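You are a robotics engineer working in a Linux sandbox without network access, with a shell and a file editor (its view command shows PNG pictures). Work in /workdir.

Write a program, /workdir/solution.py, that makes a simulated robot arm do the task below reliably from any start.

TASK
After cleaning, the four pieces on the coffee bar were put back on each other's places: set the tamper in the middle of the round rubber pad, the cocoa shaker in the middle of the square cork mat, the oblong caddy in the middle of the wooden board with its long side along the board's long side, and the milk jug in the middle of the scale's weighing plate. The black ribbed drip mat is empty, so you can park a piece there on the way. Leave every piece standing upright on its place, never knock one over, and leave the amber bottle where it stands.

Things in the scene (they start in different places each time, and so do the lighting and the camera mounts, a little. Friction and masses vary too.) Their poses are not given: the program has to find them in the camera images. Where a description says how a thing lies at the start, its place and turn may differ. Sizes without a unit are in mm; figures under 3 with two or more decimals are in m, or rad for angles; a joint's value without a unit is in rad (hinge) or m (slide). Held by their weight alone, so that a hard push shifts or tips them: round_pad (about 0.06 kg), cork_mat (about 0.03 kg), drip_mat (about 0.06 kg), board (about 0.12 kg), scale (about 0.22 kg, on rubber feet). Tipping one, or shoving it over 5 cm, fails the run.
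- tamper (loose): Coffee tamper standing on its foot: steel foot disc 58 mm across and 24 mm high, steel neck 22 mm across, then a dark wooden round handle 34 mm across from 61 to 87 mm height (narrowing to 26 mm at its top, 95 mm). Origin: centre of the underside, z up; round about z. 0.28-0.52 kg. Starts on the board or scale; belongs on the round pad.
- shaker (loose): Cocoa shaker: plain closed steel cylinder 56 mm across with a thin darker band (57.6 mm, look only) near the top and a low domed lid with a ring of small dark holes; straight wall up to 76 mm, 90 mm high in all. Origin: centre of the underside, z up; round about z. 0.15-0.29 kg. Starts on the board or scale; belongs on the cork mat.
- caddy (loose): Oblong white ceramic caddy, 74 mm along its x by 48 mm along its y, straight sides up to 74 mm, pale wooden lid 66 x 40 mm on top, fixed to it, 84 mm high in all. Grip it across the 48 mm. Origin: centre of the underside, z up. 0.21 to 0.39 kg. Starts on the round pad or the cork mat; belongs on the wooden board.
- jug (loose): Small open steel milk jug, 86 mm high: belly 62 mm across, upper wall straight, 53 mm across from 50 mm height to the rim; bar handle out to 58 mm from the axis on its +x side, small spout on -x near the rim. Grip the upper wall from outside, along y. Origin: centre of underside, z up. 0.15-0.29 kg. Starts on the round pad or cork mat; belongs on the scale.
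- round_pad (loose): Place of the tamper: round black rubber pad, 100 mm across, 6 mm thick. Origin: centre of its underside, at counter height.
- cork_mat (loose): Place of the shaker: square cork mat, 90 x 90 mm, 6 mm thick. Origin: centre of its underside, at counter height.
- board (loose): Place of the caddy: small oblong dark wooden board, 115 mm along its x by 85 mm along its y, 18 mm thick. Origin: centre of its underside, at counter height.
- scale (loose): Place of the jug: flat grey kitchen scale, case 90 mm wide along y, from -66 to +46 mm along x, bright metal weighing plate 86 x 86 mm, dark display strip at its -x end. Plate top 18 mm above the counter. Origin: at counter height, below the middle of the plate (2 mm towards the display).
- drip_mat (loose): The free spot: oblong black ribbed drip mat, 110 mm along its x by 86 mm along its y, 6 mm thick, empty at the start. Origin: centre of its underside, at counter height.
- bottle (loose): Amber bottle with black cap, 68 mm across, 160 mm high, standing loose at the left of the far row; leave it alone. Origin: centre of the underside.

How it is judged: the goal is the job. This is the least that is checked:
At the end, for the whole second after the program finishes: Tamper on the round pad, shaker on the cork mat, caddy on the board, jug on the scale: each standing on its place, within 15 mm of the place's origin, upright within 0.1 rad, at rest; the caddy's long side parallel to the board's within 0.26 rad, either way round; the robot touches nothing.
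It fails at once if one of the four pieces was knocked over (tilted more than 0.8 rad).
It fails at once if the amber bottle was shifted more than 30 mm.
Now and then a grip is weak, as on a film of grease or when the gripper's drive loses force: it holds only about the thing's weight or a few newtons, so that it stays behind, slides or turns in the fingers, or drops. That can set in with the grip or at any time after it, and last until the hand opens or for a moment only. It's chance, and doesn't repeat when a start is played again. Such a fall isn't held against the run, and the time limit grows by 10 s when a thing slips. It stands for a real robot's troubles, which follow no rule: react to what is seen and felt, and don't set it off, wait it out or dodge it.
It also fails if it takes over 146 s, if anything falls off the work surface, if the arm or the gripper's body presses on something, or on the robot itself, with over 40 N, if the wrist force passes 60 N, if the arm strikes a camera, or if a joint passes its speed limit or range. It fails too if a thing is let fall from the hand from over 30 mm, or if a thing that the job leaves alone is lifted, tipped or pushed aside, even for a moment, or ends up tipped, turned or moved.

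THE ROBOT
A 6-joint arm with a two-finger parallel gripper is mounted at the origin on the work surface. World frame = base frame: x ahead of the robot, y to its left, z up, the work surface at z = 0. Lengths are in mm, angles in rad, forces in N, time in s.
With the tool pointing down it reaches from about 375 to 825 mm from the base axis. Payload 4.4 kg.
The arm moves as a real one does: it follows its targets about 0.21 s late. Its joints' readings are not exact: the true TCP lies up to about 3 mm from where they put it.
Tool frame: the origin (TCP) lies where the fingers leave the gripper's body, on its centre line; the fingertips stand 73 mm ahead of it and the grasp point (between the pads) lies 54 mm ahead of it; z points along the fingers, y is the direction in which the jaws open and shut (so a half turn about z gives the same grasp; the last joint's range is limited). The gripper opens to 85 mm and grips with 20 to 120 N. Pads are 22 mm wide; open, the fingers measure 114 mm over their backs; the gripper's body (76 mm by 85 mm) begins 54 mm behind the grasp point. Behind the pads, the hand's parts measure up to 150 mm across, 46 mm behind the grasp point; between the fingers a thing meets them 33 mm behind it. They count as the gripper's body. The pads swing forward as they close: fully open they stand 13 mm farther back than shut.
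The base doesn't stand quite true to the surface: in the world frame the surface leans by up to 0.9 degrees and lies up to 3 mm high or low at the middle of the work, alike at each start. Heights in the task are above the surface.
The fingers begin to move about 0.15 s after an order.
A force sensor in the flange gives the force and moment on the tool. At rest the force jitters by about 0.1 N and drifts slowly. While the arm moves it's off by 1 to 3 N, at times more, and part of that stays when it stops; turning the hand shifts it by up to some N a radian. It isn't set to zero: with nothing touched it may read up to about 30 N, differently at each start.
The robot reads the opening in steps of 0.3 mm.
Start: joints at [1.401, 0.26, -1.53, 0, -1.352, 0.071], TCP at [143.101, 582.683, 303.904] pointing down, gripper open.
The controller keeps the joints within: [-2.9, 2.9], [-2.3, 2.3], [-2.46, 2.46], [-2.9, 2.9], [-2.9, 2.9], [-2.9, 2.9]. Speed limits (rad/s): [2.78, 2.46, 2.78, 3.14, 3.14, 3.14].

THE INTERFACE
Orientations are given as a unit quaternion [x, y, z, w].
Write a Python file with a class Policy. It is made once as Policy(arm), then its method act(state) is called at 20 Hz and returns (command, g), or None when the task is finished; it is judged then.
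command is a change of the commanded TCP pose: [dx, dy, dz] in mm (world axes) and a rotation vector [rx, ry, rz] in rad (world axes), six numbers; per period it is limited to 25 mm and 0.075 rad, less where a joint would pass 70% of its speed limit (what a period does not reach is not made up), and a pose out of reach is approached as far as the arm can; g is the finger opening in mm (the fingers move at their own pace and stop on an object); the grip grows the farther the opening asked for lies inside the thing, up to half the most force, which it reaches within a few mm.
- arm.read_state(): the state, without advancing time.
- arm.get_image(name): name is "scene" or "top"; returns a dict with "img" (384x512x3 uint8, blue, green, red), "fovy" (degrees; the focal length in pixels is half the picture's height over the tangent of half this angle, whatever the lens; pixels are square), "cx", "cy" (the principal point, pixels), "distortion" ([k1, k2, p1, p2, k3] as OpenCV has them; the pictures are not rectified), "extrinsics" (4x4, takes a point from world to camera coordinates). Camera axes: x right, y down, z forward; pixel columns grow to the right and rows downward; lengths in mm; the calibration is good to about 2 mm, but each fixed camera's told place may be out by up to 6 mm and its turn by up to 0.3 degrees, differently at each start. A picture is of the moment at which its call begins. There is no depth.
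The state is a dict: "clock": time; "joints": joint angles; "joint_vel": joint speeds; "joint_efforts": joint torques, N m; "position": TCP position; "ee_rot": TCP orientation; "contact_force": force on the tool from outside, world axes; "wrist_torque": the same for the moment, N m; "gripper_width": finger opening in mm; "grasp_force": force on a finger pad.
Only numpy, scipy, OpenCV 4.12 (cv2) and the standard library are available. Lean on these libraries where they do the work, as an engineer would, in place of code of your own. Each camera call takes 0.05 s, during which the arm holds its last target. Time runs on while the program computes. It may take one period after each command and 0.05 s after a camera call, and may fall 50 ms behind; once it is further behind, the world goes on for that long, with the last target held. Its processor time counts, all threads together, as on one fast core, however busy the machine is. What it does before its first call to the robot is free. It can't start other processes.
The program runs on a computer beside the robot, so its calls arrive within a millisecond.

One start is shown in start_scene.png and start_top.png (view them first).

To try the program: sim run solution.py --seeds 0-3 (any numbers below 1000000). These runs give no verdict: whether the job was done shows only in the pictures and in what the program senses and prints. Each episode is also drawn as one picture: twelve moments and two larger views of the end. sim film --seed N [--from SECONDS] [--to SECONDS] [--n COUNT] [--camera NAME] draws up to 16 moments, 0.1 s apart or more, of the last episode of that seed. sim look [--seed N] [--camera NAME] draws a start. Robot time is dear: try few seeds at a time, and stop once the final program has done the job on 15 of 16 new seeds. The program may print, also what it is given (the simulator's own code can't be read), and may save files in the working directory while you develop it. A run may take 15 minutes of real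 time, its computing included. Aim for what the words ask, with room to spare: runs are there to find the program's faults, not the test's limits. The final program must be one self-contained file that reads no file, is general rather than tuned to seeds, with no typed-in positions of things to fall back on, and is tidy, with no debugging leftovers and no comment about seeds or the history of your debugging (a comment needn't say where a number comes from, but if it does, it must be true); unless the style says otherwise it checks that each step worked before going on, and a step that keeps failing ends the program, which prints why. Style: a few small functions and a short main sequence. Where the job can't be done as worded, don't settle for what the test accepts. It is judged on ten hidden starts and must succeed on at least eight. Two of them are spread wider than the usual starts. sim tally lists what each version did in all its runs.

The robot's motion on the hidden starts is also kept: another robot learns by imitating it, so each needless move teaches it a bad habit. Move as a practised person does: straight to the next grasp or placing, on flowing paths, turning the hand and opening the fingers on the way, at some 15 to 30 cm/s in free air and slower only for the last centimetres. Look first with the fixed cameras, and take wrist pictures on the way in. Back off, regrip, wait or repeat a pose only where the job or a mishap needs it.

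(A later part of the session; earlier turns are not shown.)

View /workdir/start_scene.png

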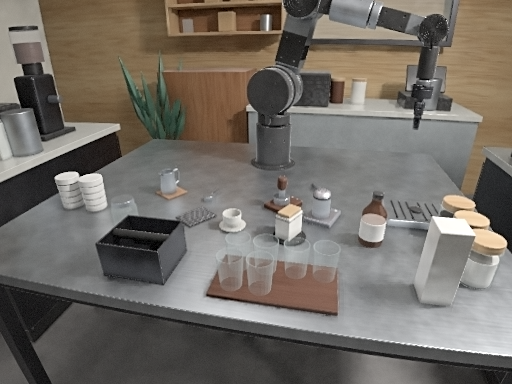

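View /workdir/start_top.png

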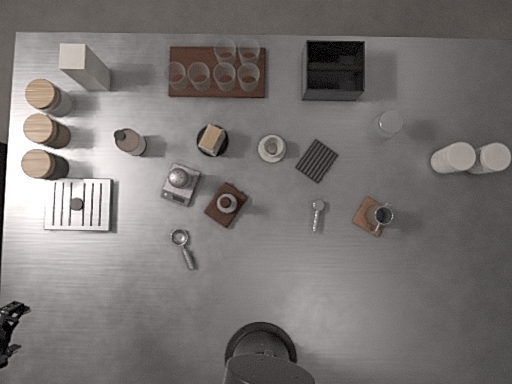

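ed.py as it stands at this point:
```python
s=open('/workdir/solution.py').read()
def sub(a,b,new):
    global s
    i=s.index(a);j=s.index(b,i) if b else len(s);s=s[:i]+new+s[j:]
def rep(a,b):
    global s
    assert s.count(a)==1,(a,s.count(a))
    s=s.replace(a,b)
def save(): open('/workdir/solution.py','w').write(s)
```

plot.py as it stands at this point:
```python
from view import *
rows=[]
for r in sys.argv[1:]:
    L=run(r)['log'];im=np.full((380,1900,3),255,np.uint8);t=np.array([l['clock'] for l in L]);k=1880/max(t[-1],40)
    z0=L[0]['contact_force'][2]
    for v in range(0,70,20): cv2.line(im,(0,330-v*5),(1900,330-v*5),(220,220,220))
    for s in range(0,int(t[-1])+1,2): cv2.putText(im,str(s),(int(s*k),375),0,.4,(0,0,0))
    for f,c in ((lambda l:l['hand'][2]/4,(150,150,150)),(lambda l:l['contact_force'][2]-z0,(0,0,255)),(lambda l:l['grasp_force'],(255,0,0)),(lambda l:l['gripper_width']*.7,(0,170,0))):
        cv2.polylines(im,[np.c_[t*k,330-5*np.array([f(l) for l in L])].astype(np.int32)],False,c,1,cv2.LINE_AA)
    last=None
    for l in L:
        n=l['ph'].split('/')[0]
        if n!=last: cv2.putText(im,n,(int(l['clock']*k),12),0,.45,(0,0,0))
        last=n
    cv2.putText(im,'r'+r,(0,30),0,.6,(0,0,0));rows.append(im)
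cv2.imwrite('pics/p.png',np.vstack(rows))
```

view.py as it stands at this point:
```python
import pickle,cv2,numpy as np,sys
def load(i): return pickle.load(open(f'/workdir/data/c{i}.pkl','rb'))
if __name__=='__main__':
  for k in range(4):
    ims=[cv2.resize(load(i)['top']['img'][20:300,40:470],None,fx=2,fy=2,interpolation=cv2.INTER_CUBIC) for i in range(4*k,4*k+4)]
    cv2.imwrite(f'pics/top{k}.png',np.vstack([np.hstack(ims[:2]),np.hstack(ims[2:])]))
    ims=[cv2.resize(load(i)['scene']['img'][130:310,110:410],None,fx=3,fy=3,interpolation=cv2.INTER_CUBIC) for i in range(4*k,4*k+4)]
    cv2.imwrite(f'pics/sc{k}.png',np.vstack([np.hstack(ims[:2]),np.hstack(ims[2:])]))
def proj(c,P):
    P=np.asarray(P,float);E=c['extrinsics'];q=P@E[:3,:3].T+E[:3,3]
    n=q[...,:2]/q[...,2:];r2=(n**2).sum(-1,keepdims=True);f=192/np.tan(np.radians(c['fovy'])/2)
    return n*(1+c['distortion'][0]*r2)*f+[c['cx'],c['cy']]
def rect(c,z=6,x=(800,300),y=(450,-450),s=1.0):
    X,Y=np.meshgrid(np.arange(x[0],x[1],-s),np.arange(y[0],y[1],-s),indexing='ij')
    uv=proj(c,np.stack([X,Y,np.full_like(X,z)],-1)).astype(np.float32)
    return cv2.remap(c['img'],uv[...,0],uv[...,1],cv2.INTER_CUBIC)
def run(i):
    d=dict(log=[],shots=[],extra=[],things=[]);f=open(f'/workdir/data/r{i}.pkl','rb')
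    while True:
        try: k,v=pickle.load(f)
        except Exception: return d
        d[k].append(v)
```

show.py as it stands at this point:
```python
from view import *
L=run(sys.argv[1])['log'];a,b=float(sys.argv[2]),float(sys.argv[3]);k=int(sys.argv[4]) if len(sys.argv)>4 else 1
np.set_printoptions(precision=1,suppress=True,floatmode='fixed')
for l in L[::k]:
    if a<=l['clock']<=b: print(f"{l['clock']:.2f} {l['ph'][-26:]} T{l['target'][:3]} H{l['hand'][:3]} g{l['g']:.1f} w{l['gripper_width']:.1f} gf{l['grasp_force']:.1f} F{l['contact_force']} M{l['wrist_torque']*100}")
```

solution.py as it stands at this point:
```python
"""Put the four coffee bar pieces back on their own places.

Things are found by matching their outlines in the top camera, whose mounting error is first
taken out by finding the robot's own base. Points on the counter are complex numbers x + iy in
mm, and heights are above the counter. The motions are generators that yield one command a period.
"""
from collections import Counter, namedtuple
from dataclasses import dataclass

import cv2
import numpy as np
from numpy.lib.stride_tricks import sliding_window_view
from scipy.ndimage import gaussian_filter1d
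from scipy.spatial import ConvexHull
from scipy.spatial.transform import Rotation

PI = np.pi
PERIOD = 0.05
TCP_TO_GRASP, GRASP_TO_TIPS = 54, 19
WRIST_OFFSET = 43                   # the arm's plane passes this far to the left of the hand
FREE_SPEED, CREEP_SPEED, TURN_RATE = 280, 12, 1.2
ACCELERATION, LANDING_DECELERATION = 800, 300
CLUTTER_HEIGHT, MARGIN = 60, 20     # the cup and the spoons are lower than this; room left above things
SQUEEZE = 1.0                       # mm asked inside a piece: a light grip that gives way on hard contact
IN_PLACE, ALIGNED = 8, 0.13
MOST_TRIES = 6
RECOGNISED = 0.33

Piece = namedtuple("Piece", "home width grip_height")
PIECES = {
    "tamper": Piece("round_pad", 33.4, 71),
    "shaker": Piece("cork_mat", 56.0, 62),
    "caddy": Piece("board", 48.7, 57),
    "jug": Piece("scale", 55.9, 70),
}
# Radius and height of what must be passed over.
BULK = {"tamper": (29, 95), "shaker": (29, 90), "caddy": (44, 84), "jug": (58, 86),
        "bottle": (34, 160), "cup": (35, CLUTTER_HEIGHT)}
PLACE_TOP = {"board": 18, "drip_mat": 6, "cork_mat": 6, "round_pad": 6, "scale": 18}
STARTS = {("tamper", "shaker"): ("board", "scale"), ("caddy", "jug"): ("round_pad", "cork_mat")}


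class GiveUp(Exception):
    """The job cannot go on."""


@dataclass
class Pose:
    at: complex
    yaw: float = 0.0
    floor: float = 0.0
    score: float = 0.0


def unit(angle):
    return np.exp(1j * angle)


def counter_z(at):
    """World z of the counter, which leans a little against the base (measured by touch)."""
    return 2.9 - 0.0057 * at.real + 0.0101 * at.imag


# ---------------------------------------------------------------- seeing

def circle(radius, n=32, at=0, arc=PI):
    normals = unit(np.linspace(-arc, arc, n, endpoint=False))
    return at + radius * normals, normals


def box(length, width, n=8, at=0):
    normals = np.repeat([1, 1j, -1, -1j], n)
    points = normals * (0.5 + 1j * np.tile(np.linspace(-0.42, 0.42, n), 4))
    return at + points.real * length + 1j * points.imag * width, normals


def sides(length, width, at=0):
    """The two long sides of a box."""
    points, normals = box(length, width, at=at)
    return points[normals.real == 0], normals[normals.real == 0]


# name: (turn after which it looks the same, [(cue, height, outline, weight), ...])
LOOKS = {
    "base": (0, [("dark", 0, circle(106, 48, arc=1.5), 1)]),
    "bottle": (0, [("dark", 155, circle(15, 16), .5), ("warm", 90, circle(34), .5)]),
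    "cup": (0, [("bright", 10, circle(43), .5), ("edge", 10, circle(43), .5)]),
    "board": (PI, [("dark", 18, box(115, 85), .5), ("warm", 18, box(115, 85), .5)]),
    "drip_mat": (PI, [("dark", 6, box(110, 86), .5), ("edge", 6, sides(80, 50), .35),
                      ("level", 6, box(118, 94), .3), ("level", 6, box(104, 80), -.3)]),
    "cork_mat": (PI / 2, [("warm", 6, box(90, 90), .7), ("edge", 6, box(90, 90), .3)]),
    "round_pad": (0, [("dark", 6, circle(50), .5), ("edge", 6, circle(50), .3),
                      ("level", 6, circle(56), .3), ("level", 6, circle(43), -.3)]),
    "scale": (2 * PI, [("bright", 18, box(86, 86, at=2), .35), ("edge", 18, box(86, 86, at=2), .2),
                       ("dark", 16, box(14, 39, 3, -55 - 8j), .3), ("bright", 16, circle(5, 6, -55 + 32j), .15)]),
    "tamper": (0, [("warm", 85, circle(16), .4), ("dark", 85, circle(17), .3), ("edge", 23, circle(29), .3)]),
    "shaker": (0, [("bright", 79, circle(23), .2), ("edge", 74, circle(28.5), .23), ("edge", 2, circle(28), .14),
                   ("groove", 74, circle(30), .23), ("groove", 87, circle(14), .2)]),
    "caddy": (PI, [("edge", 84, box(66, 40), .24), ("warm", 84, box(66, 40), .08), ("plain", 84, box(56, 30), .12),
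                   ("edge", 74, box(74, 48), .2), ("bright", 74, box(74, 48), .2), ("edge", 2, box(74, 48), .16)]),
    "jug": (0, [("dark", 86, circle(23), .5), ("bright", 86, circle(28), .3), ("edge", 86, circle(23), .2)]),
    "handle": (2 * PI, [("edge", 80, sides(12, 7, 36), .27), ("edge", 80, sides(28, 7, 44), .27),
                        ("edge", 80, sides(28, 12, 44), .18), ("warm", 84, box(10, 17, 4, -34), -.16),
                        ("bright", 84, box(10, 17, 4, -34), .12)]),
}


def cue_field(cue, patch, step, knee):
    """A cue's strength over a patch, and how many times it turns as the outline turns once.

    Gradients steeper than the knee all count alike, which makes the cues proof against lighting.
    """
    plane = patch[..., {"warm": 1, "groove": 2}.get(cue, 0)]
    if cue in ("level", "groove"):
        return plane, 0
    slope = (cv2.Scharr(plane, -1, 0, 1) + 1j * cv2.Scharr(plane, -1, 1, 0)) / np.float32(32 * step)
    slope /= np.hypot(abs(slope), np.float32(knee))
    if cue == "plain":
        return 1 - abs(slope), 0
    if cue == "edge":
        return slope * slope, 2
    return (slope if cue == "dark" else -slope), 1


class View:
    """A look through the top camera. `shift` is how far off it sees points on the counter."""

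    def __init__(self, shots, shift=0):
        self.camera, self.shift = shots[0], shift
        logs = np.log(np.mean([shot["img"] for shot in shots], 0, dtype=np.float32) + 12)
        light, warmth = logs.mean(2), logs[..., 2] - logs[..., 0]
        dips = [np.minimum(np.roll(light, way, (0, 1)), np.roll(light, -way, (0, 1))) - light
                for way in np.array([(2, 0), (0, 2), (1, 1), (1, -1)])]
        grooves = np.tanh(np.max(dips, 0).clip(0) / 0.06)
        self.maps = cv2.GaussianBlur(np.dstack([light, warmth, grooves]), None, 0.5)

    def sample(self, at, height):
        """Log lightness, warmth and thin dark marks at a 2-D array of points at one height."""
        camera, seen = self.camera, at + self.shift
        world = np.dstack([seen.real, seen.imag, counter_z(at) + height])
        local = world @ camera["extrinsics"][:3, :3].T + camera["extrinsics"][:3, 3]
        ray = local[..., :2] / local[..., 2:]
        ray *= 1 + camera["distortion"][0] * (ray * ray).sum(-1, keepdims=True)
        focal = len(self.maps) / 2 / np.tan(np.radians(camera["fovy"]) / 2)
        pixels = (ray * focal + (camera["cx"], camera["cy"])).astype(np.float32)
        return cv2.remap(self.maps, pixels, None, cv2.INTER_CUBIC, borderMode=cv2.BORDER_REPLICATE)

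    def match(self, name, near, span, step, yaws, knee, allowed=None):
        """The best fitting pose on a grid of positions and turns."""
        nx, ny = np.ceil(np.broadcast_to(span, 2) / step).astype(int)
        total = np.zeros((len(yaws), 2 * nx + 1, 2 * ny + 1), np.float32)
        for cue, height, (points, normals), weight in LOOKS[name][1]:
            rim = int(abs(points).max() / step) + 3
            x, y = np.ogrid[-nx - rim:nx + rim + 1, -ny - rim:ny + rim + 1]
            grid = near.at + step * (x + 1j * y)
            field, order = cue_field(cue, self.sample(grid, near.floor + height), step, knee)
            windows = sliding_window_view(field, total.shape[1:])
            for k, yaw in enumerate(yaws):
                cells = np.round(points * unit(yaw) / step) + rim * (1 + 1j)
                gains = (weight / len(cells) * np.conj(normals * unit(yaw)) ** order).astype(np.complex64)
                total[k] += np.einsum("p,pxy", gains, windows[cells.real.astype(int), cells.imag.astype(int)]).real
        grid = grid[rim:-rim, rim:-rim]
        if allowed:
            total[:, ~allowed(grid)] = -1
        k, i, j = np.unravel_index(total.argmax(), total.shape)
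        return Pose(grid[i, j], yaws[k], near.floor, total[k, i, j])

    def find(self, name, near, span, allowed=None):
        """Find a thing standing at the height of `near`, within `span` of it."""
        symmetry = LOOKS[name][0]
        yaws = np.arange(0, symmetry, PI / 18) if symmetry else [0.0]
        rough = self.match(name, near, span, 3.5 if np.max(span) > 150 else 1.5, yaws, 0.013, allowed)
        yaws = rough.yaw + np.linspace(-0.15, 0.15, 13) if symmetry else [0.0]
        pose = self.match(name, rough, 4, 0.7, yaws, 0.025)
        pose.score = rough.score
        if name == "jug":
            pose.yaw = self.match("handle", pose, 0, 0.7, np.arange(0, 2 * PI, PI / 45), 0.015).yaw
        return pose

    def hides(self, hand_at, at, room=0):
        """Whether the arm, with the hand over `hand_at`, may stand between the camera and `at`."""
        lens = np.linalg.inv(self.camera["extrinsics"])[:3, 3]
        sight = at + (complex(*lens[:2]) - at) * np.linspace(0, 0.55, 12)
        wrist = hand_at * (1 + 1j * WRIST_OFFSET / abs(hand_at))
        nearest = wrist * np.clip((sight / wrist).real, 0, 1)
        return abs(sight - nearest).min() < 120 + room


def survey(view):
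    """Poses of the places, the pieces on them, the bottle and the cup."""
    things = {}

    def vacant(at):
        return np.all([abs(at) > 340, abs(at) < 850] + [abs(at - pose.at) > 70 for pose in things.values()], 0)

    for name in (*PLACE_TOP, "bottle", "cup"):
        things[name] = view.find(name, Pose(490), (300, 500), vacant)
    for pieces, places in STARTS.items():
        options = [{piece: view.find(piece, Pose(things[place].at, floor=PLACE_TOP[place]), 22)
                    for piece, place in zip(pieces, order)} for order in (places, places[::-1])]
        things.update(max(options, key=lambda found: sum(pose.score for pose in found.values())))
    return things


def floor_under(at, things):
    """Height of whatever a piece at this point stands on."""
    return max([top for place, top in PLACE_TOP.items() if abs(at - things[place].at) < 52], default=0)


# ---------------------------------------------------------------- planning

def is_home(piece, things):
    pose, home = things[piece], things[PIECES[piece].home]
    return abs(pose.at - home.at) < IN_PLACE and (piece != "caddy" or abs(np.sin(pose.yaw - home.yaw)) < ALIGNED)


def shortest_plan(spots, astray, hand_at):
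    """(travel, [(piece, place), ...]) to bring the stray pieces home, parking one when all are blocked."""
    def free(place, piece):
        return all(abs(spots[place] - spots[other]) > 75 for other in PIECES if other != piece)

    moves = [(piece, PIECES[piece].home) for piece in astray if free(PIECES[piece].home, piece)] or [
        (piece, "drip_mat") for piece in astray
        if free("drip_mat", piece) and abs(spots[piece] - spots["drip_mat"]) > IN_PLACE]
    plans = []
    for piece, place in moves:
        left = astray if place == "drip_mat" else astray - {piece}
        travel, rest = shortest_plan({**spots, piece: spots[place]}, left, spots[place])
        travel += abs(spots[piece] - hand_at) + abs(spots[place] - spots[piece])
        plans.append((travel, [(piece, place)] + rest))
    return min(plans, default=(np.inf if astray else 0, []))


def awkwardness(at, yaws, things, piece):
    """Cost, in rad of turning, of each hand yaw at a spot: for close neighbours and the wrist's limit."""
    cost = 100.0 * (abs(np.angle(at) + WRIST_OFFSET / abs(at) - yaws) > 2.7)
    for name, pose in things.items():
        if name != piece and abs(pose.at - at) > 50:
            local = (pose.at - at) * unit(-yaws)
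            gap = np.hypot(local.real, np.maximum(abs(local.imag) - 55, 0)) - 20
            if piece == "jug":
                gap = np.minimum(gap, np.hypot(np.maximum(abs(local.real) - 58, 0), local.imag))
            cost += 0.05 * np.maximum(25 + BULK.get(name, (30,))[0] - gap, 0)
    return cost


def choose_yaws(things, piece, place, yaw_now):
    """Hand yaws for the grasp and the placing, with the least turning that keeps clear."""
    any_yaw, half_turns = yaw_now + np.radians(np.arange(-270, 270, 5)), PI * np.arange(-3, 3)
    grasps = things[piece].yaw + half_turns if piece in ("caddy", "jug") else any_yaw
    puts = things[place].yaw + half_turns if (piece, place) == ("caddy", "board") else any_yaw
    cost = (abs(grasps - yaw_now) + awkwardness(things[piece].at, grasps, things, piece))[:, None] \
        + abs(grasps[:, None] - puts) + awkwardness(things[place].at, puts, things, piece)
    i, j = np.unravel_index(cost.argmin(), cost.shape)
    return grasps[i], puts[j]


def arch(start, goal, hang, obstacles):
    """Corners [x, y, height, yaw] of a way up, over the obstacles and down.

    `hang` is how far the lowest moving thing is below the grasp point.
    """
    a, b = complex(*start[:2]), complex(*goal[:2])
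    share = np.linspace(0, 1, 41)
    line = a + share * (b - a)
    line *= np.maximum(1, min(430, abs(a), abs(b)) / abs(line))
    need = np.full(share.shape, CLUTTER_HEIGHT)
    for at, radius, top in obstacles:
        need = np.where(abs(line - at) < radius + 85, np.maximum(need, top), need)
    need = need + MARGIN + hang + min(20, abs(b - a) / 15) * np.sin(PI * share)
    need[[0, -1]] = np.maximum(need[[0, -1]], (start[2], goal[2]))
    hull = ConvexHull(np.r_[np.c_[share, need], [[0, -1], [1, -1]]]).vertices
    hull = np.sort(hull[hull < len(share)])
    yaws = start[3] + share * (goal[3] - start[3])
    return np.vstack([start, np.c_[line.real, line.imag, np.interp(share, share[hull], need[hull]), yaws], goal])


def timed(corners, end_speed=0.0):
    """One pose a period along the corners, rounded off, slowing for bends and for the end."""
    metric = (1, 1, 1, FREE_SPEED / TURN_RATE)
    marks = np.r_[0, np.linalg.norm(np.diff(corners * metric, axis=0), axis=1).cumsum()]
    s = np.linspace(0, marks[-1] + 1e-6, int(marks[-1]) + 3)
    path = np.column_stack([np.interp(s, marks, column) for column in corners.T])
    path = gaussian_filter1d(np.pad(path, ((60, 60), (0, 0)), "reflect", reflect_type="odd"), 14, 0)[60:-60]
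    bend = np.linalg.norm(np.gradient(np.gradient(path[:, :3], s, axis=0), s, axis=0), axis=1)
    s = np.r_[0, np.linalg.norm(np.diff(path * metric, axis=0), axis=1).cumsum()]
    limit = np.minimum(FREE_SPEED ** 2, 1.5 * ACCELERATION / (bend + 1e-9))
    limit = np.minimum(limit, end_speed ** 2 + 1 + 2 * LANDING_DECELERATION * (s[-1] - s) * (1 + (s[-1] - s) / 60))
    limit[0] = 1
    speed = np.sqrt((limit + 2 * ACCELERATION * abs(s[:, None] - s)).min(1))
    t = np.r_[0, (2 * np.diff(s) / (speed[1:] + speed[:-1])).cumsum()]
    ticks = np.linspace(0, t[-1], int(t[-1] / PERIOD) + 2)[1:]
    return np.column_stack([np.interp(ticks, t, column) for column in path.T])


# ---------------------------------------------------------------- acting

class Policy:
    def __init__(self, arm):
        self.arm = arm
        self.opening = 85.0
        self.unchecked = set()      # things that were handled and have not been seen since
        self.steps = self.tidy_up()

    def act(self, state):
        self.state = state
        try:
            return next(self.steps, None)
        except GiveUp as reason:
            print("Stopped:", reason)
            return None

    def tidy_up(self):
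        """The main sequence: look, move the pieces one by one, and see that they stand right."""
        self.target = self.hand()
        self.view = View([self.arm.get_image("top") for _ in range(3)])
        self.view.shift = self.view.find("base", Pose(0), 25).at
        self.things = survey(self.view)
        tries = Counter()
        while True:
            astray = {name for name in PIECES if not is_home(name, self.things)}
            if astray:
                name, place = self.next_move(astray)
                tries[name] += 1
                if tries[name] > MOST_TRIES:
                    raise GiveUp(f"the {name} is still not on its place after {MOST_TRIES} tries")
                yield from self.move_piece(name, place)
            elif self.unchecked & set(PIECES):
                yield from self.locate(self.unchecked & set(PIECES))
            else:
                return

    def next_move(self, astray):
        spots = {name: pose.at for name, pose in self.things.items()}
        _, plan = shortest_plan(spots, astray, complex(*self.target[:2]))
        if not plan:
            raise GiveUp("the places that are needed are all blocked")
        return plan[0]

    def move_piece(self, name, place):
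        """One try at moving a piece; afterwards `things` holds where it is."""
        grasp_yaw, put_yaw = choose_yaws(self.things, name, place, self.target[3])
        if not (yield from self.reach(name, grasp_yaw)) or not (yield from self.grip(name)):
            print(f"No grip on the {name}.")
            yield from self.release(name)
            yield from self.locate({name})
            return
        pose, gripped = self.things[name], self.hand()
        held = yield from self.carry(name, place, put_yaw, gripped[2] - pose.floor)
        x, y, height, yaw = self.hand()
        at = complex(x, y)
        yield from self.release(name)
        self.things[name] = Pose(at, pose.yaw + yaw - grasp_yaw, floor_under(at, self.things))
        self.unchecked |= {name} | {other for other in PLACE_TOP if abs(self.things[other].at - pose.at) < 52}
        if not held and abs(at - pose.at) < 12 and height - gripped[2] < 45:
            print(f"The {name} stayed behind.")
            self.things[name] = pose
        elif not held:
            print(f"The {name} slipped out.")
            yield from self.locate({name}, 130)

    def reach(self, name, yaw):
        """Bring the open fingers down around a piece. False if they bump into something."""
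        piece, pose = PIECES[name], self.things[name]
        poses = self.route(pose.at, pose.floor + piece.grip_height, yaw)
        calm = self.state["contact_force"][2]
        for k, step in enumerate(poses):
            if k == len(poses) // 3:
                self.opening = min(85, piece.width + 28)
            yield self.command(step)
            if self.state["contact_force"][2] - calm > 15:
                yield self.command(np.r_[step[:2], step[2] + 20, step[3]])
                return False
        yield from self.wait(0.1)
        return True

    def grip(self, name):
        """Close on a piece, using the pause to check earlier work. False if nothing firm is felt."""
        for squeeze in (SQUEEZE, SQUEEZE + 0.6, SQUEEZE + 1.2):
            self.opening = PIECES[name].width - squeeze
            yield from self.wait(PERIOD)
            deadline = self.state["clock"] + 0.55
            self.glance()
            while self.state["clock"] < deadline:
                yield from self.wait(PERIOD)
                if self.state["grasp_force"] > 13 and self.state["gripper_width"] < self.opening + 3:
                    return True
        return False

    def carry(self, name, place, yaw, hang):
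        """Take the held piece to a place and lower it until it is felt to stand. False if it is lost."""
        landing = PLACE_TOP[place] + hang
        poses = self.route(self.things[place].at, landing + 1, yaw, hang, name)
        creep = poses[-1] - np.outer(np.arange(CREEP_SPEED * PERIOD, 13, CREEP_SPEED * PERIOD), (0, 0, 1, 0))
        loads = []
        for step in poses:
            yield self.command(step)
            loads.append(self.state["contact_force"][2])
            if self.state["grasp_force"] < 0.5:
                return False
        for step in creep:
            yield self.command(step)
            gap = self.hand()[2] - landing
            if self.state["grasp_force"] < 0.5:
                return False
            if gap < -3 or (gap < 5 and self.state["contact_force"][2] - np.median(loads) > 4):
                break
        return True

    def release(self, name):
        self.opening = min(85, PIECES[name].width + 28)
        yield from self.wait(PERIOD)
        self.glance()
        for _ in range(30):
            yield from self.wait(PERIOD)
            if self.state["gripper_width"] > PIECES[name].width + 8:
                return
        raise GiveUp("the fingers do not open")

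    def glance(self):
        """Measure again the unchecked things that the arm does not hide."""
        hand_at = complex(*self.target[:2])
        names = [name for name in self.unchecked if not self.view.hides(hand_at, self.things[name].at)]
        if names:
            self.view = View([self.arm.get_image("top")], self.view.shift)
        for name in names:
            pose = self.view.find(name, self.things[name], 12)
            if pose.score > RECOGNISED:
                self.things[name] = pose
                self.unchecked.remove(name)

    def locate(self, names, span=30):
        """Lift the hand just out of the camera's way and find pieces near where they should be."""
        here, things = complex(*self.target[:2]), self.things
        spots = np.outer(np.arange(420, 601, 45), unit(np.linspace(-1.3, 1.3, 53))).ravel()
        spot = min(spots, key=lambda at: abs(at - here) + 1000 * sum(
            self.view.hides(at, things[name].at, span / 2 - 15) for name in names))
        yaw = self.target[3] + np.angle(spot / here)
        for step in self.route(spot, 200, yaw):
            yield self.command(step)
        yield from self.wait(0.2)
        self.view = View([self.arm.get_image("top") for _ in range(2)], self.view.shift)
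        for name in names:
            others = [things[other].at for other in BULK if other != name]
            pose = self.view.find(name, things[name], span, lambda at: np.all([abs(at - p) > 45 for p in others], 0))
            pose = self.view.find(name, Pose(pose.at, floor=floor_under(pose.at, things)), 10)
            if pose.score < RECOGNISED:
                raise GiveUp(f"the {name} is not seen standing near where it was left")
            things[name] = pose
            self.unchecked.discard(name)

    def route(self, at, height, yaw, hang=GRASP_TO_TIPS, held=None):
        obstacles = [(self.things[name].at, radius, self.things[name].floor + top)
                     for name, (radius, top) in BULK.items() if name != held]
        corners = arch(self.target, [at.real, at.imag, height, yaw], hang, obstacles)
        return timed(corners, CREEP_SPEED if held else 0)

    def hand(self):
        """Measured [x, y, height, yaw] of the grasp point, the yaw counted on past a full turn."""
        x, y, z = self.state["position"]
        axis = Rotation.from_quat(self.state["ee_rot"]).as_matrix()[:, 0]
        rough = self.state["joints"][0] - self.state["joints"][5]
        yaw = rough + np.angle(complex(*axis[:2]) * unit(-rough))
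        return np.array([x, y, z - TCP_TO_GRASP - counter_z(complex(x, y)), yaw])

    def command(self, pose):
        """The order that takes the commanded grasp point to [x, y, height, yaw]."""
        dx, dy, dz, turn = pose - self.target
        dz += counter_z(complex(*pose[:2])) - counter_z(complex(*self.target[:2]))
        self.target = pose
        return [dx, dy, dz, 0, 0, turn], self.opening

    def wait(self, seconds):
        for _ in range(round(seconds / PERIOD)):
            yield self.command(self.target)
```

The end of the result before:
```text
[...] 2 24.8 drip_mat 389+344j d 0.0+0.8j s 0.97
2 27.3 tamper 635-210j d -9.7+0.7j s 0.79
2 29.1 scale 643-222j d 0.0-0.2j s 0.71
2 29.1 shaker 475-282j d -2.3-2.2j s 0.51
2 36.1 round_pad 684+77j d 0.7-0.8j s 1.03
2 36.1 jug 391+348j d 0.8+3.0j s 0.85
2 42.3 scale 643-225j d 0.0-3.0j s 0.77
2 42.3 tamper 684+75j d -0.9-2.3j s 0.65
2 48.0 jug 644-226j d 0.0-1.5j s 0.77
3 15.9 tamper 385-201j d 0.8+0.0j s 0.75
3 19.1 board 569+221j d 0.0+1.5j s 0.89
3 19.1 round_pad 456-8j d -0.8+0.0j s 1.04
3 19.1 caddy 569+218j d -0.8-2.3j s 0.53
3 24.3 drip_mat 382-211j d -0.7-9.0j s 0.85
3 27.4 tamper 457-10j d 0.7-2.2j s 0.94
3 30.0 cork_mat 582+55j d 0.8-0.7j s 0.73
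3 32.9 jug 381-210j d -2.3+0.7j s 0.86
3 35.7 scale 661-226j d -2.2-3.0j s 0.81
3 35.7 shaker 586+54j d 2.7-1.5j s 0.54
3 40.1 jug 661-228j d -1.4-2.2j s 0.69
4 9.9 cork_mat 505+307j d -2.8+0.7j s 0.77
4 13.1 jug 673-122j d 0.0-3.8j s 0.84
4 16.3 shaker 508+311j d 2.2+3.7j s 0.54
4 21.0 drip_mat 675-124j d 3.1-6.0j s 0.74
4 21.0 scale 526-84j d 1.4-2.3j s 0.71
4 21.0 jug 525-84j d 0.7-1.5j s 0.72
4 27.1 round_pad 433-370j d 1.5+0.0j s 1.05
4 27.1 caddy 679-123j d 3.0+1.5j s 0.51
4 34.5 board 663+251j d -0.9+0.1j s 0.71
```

```bash
cd /workdir; python3 - <<'E'
from ed import *
sub('FREE_SPEED, CREEP','IN_PLACE','''FREE_SPEED, CREEP_SPEED, TURN_RATE = 280, 10, 1.2
ACCELERATION, GENTLE_ACCELERATION = 800, 300
CLUTTER_HEIGHT, MARGIN = 60, 20     # the cup and the spoons are lower than this; room left above things
LIGHT_GRIP, FIRM_GRIP = 12, 30      # a light grip gives way on contact, which spares the wrist
GRIP_PER_MM = 22                    # pad force for each mm that the opening asked for lies inside a piece
''')
sub('    "tamper": Piece','}','''    "tamper": Piece("round_pad", 33.7, 71),
    "shaker": Piece("cork_mat", 55.9, 64),
    "caddy": Piece("board", 48.3, 58),
    "jug": Piece("scale", 55.6, 70),
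''')
rep('''    share = np.linspace(0, 1, 41)
''','''    if abs(b - a) < 25 and abs(goal[3] - start[3]) < 0.2:
        return np.array([start, [*goal[:2], max(start[2], goal[2]), goal[3]], goal])
    share = np.linspace(0, 1, 41)
''')
sub('def timed','    metric','''def timed(corners, loaded):
    """One pose a period along the rounded corners, slowing for bends, the end and a loaded start."""
    def gentle(distance):
        return 2 * GENTLE_ACCELERATION * distance * (1 + distance / 60) + 1

''')
sub('    limit = np.minimum(limit, end_speed','    speed =','''    limit = np.minimum(limit, gentle(np.minimum(s, s[-1] - s) if loaded else s[-1] - s))
    limit[0] = 1
''')
rep("timed(corners, CREEP_SPEED if held else 0)","timed(corners, loaded=held is not None)")
sub('    def move_piece','    def reach','''    def move_piece(self, name, place):
        """One try at moving a piece; afterwards `things` holds where it is."""
        grasp_yaw, put_yaw = choose_yaws(self.things, name, place, self.target[3])
        if not (yield from self.reach(name, grasp_yaw)) or not (yield from self.grip(name)):
            print(f"No grip on the {name}.")
            yield from self.release(name)
            yield from self.locate({name})
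            return
        start = self.things[name]
        hang = self.hand()[2] - start.floor
        outcome = yield from self.carry(name, Pose(self.things[place].at, put_yaw, PLACE_TOP[place]), hang)
        if outcome == "weak":
            print(f"The grip on the {name} is weak; putting it back.")
            outcome = yield from self.carry(name, Pose(start.at, grasp_yaw, start.floor), hang)
        x, y, height, yaw = self.hand()
        at = complex(x, y)
        yield from self.release(name)
        self.things[name] = Pose(at, start.yaw + yaw - grasp_yaw, floor_under(at, self.things))
        self.unchecked |= {name} | {other for other in PLACE_TOP if abs(self.things[other].at - start.at) < 52}
        if outcome == "lost" and abs(at - start.at) < 10 and height - hang - start.floor < 55:
            print(f"The {name} stayed behind.")
            self.things[name].at = (at + start.at) / 2
        elif outcome == "lost":
            print(f"The {name} slipped out.")
            yield from self.locate({name}, 130)

''')
sub('    def grip','    def release','''    def grip(self, name):
        """Close lightly on a piece, using the pause to check earlier work. False if it is not felt."""
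        for squeeze in (0.7, 1.4, 2.1):
            self.opening = PIECES[name].width - squeeze
            yield from self.wait(PERIOD)
            deadline = self.state["clock"] + 0.6
            self.glance()
            while self.state["clock"] < deadline:
                before = self.state["grasp_force"]
                yield from self.wait(PERIOD)
                force = self.state["grasp_force"]
                if force > 4 and abs(force - before) < 2 and self.state["gripper_width"] < self.opening + 3:
                    self.touch_width = self.opening + force / GRIP_PER_MM
                    return True
        return False

    def carry(self, name, goal, hang):
        """Take the held piece to `goal` and lower it until it is felt to stand.

        Returns "placed", "lost", or "weak" if the grip fades while the piece is being lifted.
        """
        start, landing = self.target, goal.floor + hang
        poses = self.route(goal.at, landing, goal.yaw, hang, name)
        creep = poses[-1] - np.outer(np.arange(1, 20) * CREEP_SPEED * PERIOD, (0, 0, 1, 0))
        loads, best_grip = [], 0
        for k, step in enumerate(np.vstack([poses, creep])):
            landing_soon = abs(complex(*step[:2]) - goal.at) < 25 and step[2] < landing + 35
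            lifting = abs(complex(*step[:2] - start[:2])) < 15 and step[2] > start[2] and not landing_soon
            light = landing_soon or (lifting and step[2] < start[2] + 20)
            self.opening = self.touch_width - (LIGHT_GRIP if light else FIRM_GRIP) / GRIP_PER_MM
            yield self.command(step)
            grip, gap = self.state["grasp_force"], self.hand()[2] - landing
            best_grip = min(max(best_grip, grip), LIGHT_GRIP)
            loads.append(self.state["contact_force"][2])
            if grip < 0.5:
                return "lost"
            if lifting and grip < 0.6 * best_grip:
                return "weak"
            if k >= len(poses) and (gap < -3 or (gap < 5 and loads[-1] - np.median(loads) > 4)):
                break
        yield self.command(np.r_[step[:2], self.hand()[2], step[3]])
        return "placed"

''')
rep('''        if outcome == "weak":
            print(f"The grip on the {name} is weak; putting it back.")
''','''        if outcome == "weak":
            print(f"The grip on the {name} is weak; putting it back.")
''')
save()
E
grep -n "def carry" -A32 solution.py | head -5
```

```text
403:    def carry(self, name, goal, hang):
404-        """Take the held piece to `goal` and lower it until it is felt to stand.
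405-
406-        Returns "placed", "lost", or "weak" if the grip fades while the piece is being lifted.
407-        """
```

```bash
cd /workdir; python3 - <<'E'
from ed import *
rep('''putting it back.")
''','''putting it back.")
            yield from self.wait(0.4)
''')
rep('''        return np.array([start, [*goal[:2], max(start[2], goal[2]), goal[3]], goal])
''','''        top = max(start[2], goal[2] + min(15, 2 * abs(b - a)))
        return np.array([start, [*start[:2], top, start[3]], [*goal[:2], top, goal[3]], goal])
''')
save()
E
(cat solution.py; echo EXTRA=0; cat tail.py) > dev.py; sim run dev.py --seeds 2,3,5,6 | grep -v drawn; python3 plot.py 6 7 8 9
```

View /workdir/pics/p.png

```text
seed 2: ran (36.38 s, 1.13 s of it while the program computed)
  peaks (forces smoothed over 0.04 s; joint_speed as a share of its limit): {'wrist_N': 47.83, 'joint_speed': 0.38}
  printed:
    log 7
seed 3: ran (41.45 s, 1.15 s of it while the program computed)
  peaks (forces smoothed over 0.04 s; joint_speed as a share of its limit): {'wrist_N': 42.25, 'joint_speed': 0.32}
  printed:
    log 6
seed 5: stopped at 35.36 s: the force at the wrist passed 60 N (35.36 s, 1.05 s of it while the program computed)
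  peaks (forces smoothed over 0.04 s; joint_speed as a share of its limit): {'wrist_N': 60.73, 'joint_speed': 0.35}
  printed:
    log 8
seed 6: ran (38.68 s, 0.92 s of it while the program computed)
  peaks (forces smoothed over 0.04 s; joint_speed as a share of its limit): {'wrist_N': 48.51, 'joint_speed': 0.31}
  printed:
    log 9
4 run
```

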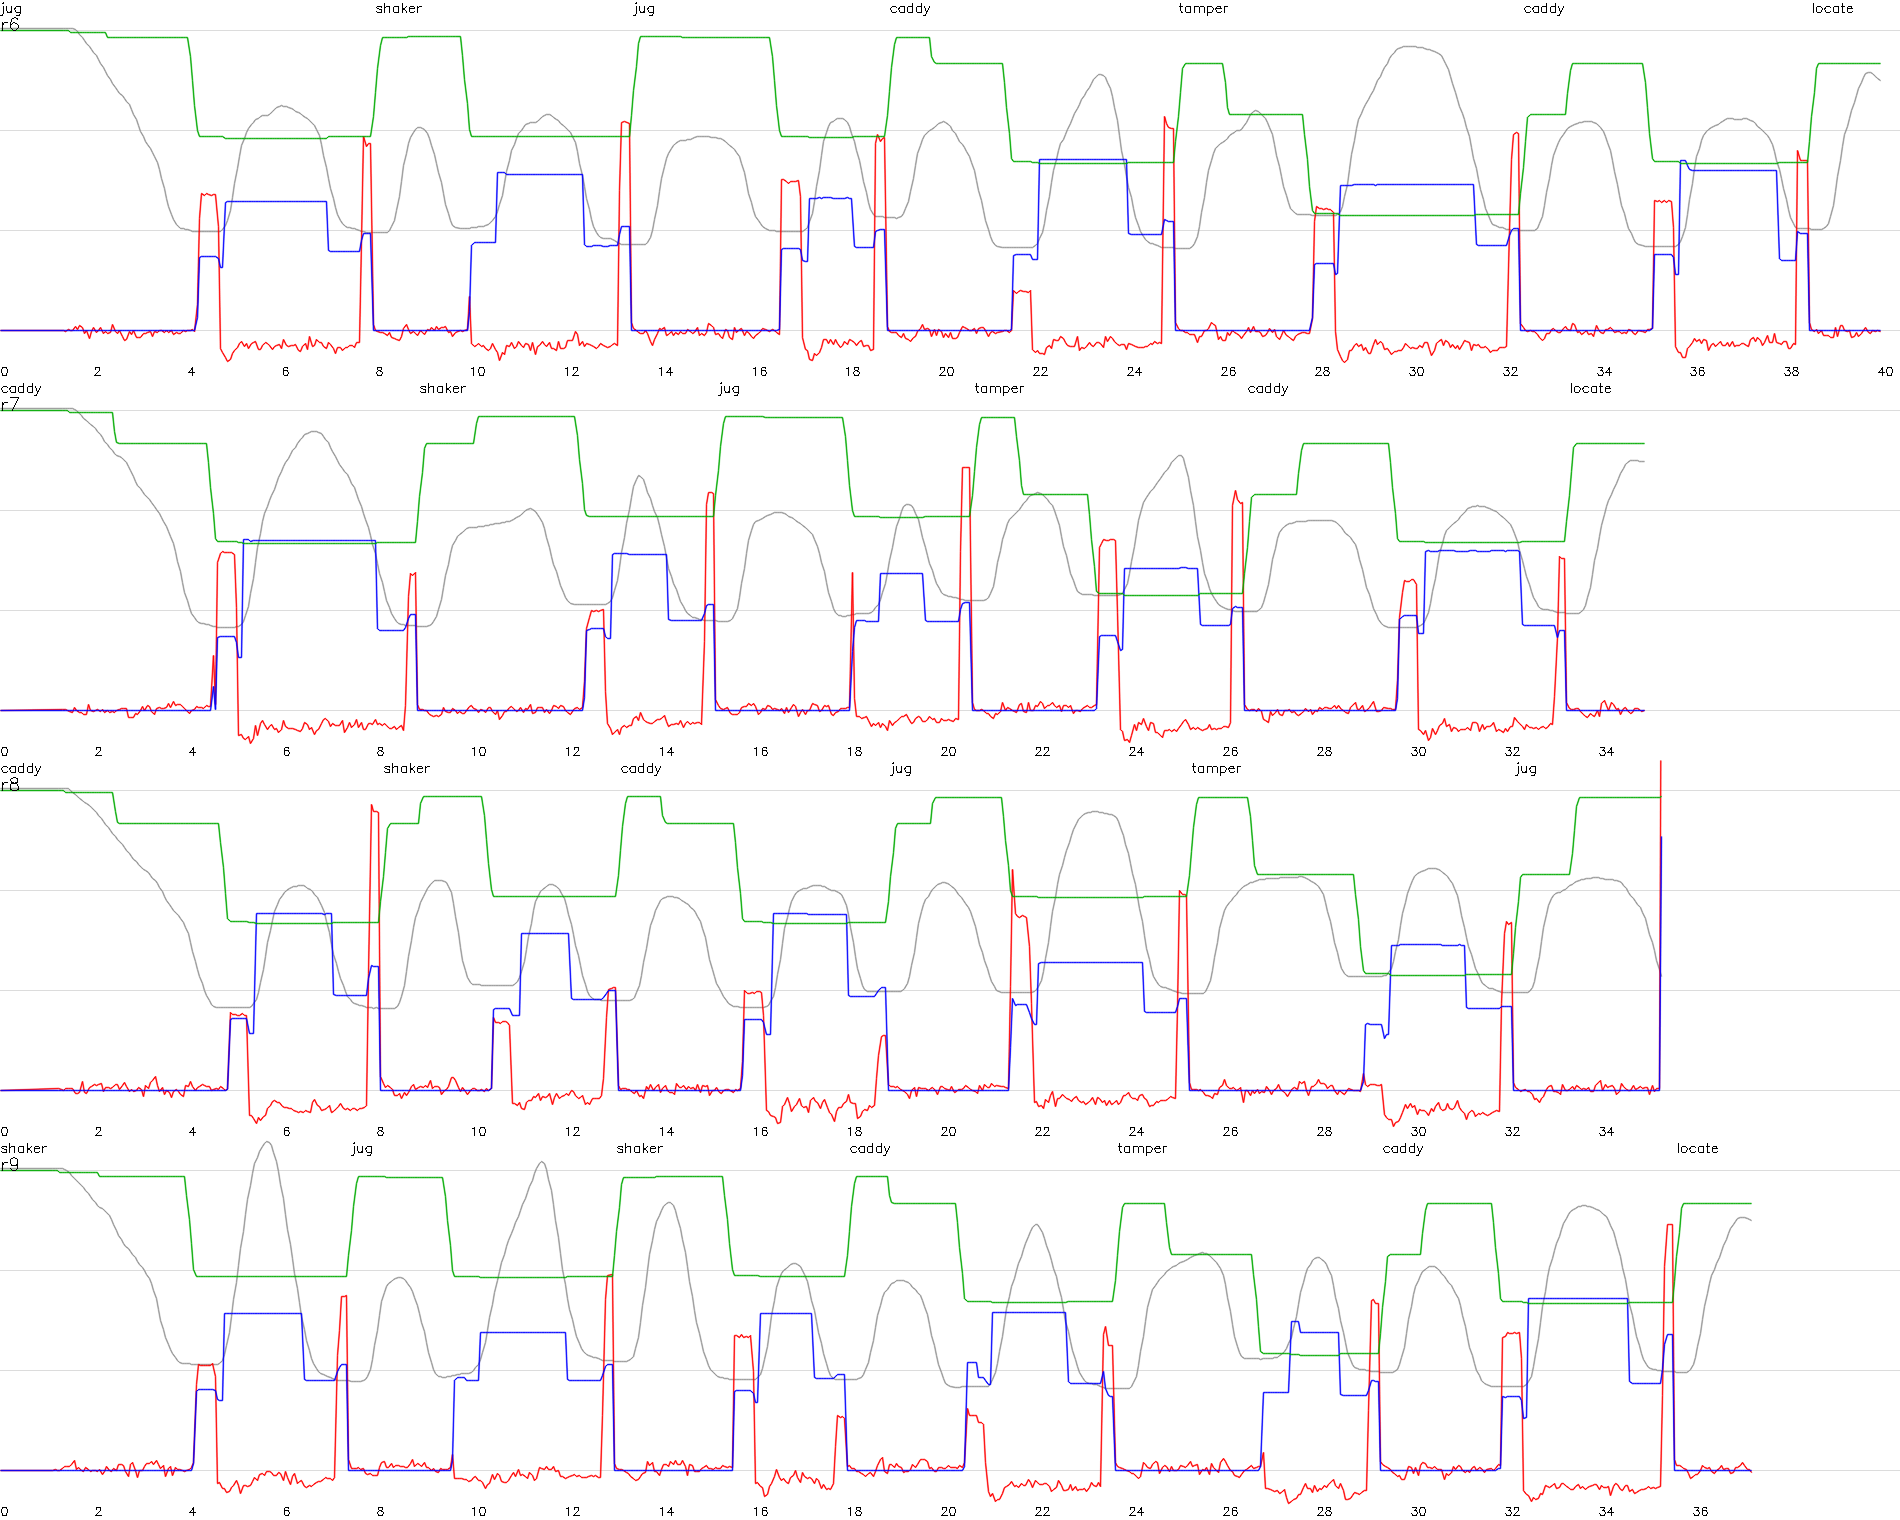

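```bash
cd /workdir; python3 -c "
from view import *
d=run(8);last=None
for n,sh,T in d['things']:
    p=T['jug']
    if p!=last: print(round(d['log'][n-1]['clock'],1),p)
    last=p
a=rect(d['shots'][0][2],60);b=rect(d['shots'][-1][2],60);cv2.imwrite('pics/a.png',np.hstack([a,b]))
"; python3 show.py 8 21.1 21.6
```

View /workdir/pics/a.png

```text
0.0 {'at': np.complex128(690.6-130.5j), 'yaw': np.float64(4.537856055185257), 'floor': 6, 'score': np.float32(0.8477767)}
25.4 {'at': (586.4583888370547+314.30342811075104j), 'yaw': np.float64(4.575205740561845), 'floor': 6, 'score': 0.0}
29.1 {'at': np.complex128(589.4583888370547+315.00342811075103j), 'yaw': np.float64(2.9321531433504737), 'floor': 6, 'score': np.float32(0.8434884)}
21.10 jug/reach/wait T[ 690.6 -130.5   76.0] H[ 692.7 -129.8   86.4] g83.6 w83.5 gf0.0 F[ 2.0 -8.4 -0.4] M[-50.7 -13.9  34.0]
21.15 jug/grip/wait T[ 690.6 -130.5   76.0] H[ 691.7 -129.7   82.5] g54.9 w83.5 gf0.0 F[ 2.3 -9.7 -1.1] M[-53.5 -15.5  37.2]
21.20 jug/grip/wait T[ 690.6 -130.5   76.0] H[ 690.9 -129.6   79.8] g54.9 w83.5 gf0.0 F[ 2.1 -9.5 -0.9] M[-55.2 -12.7  37.3]
21.30 jug/grip/wait T[ 690.6 -130.5   76.0] H[ 690.7 -129.6   78.1] g54.9 w83.5 gf0.0 F[ 2.3 -8.9 -1.1] M[-54.3 -16.1  37.0]
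21.35 jug/grip/wait T[ 690.6 -130.5   76.0] H[ 691.0 -129.6   78.1] g54.9 w78.1 gf0.0 F[ 2.0 -8.4 -1.1] M[-52.7 -16.1  36.1]
21.40 jug/grip/wait T[ 690.6 -130.5   76.0] H[ 691.1 -129.6   78.1] g54.9 w71.3 gf0.0 F[ 2.2 -8.5 -1.2] M[-50.4 -16.7  34.4]
21.45 jug/grip/wait T[ 690.6 -130.5   76.0] H[ 691.2 -129.6   78.1] g54.9 w64.2 gf0.0 F[ 2.4 -8.8 -1.4] M[-50.9 -17.9  34.7]
21.50 jug/grip/wait T[ 690.6 -130.5   76.0] H[ 691.1 -129.7   78.1] g54.9 w57.1 gf8.6 F[-14.2  -4.6  19.0] M[ 39.7 338.1  40.1]
21.55 jug/grip/wait T[ 690.6 -130.5   76.0] H[ 691.1 -129.9   78.3] g54.9 w55.4 gf18.2 F[-29.7   0.5  42.4] M[166.6 688.6  42.0]
21.60 jug/carry T[ 690.6 -130.5   76.6] H[ 691.1 -130.0   78.2] g55.1 w55.4 gf16.9 F[-22.6  -0.9  33.5] M[129.5 516.2  45.9]
```

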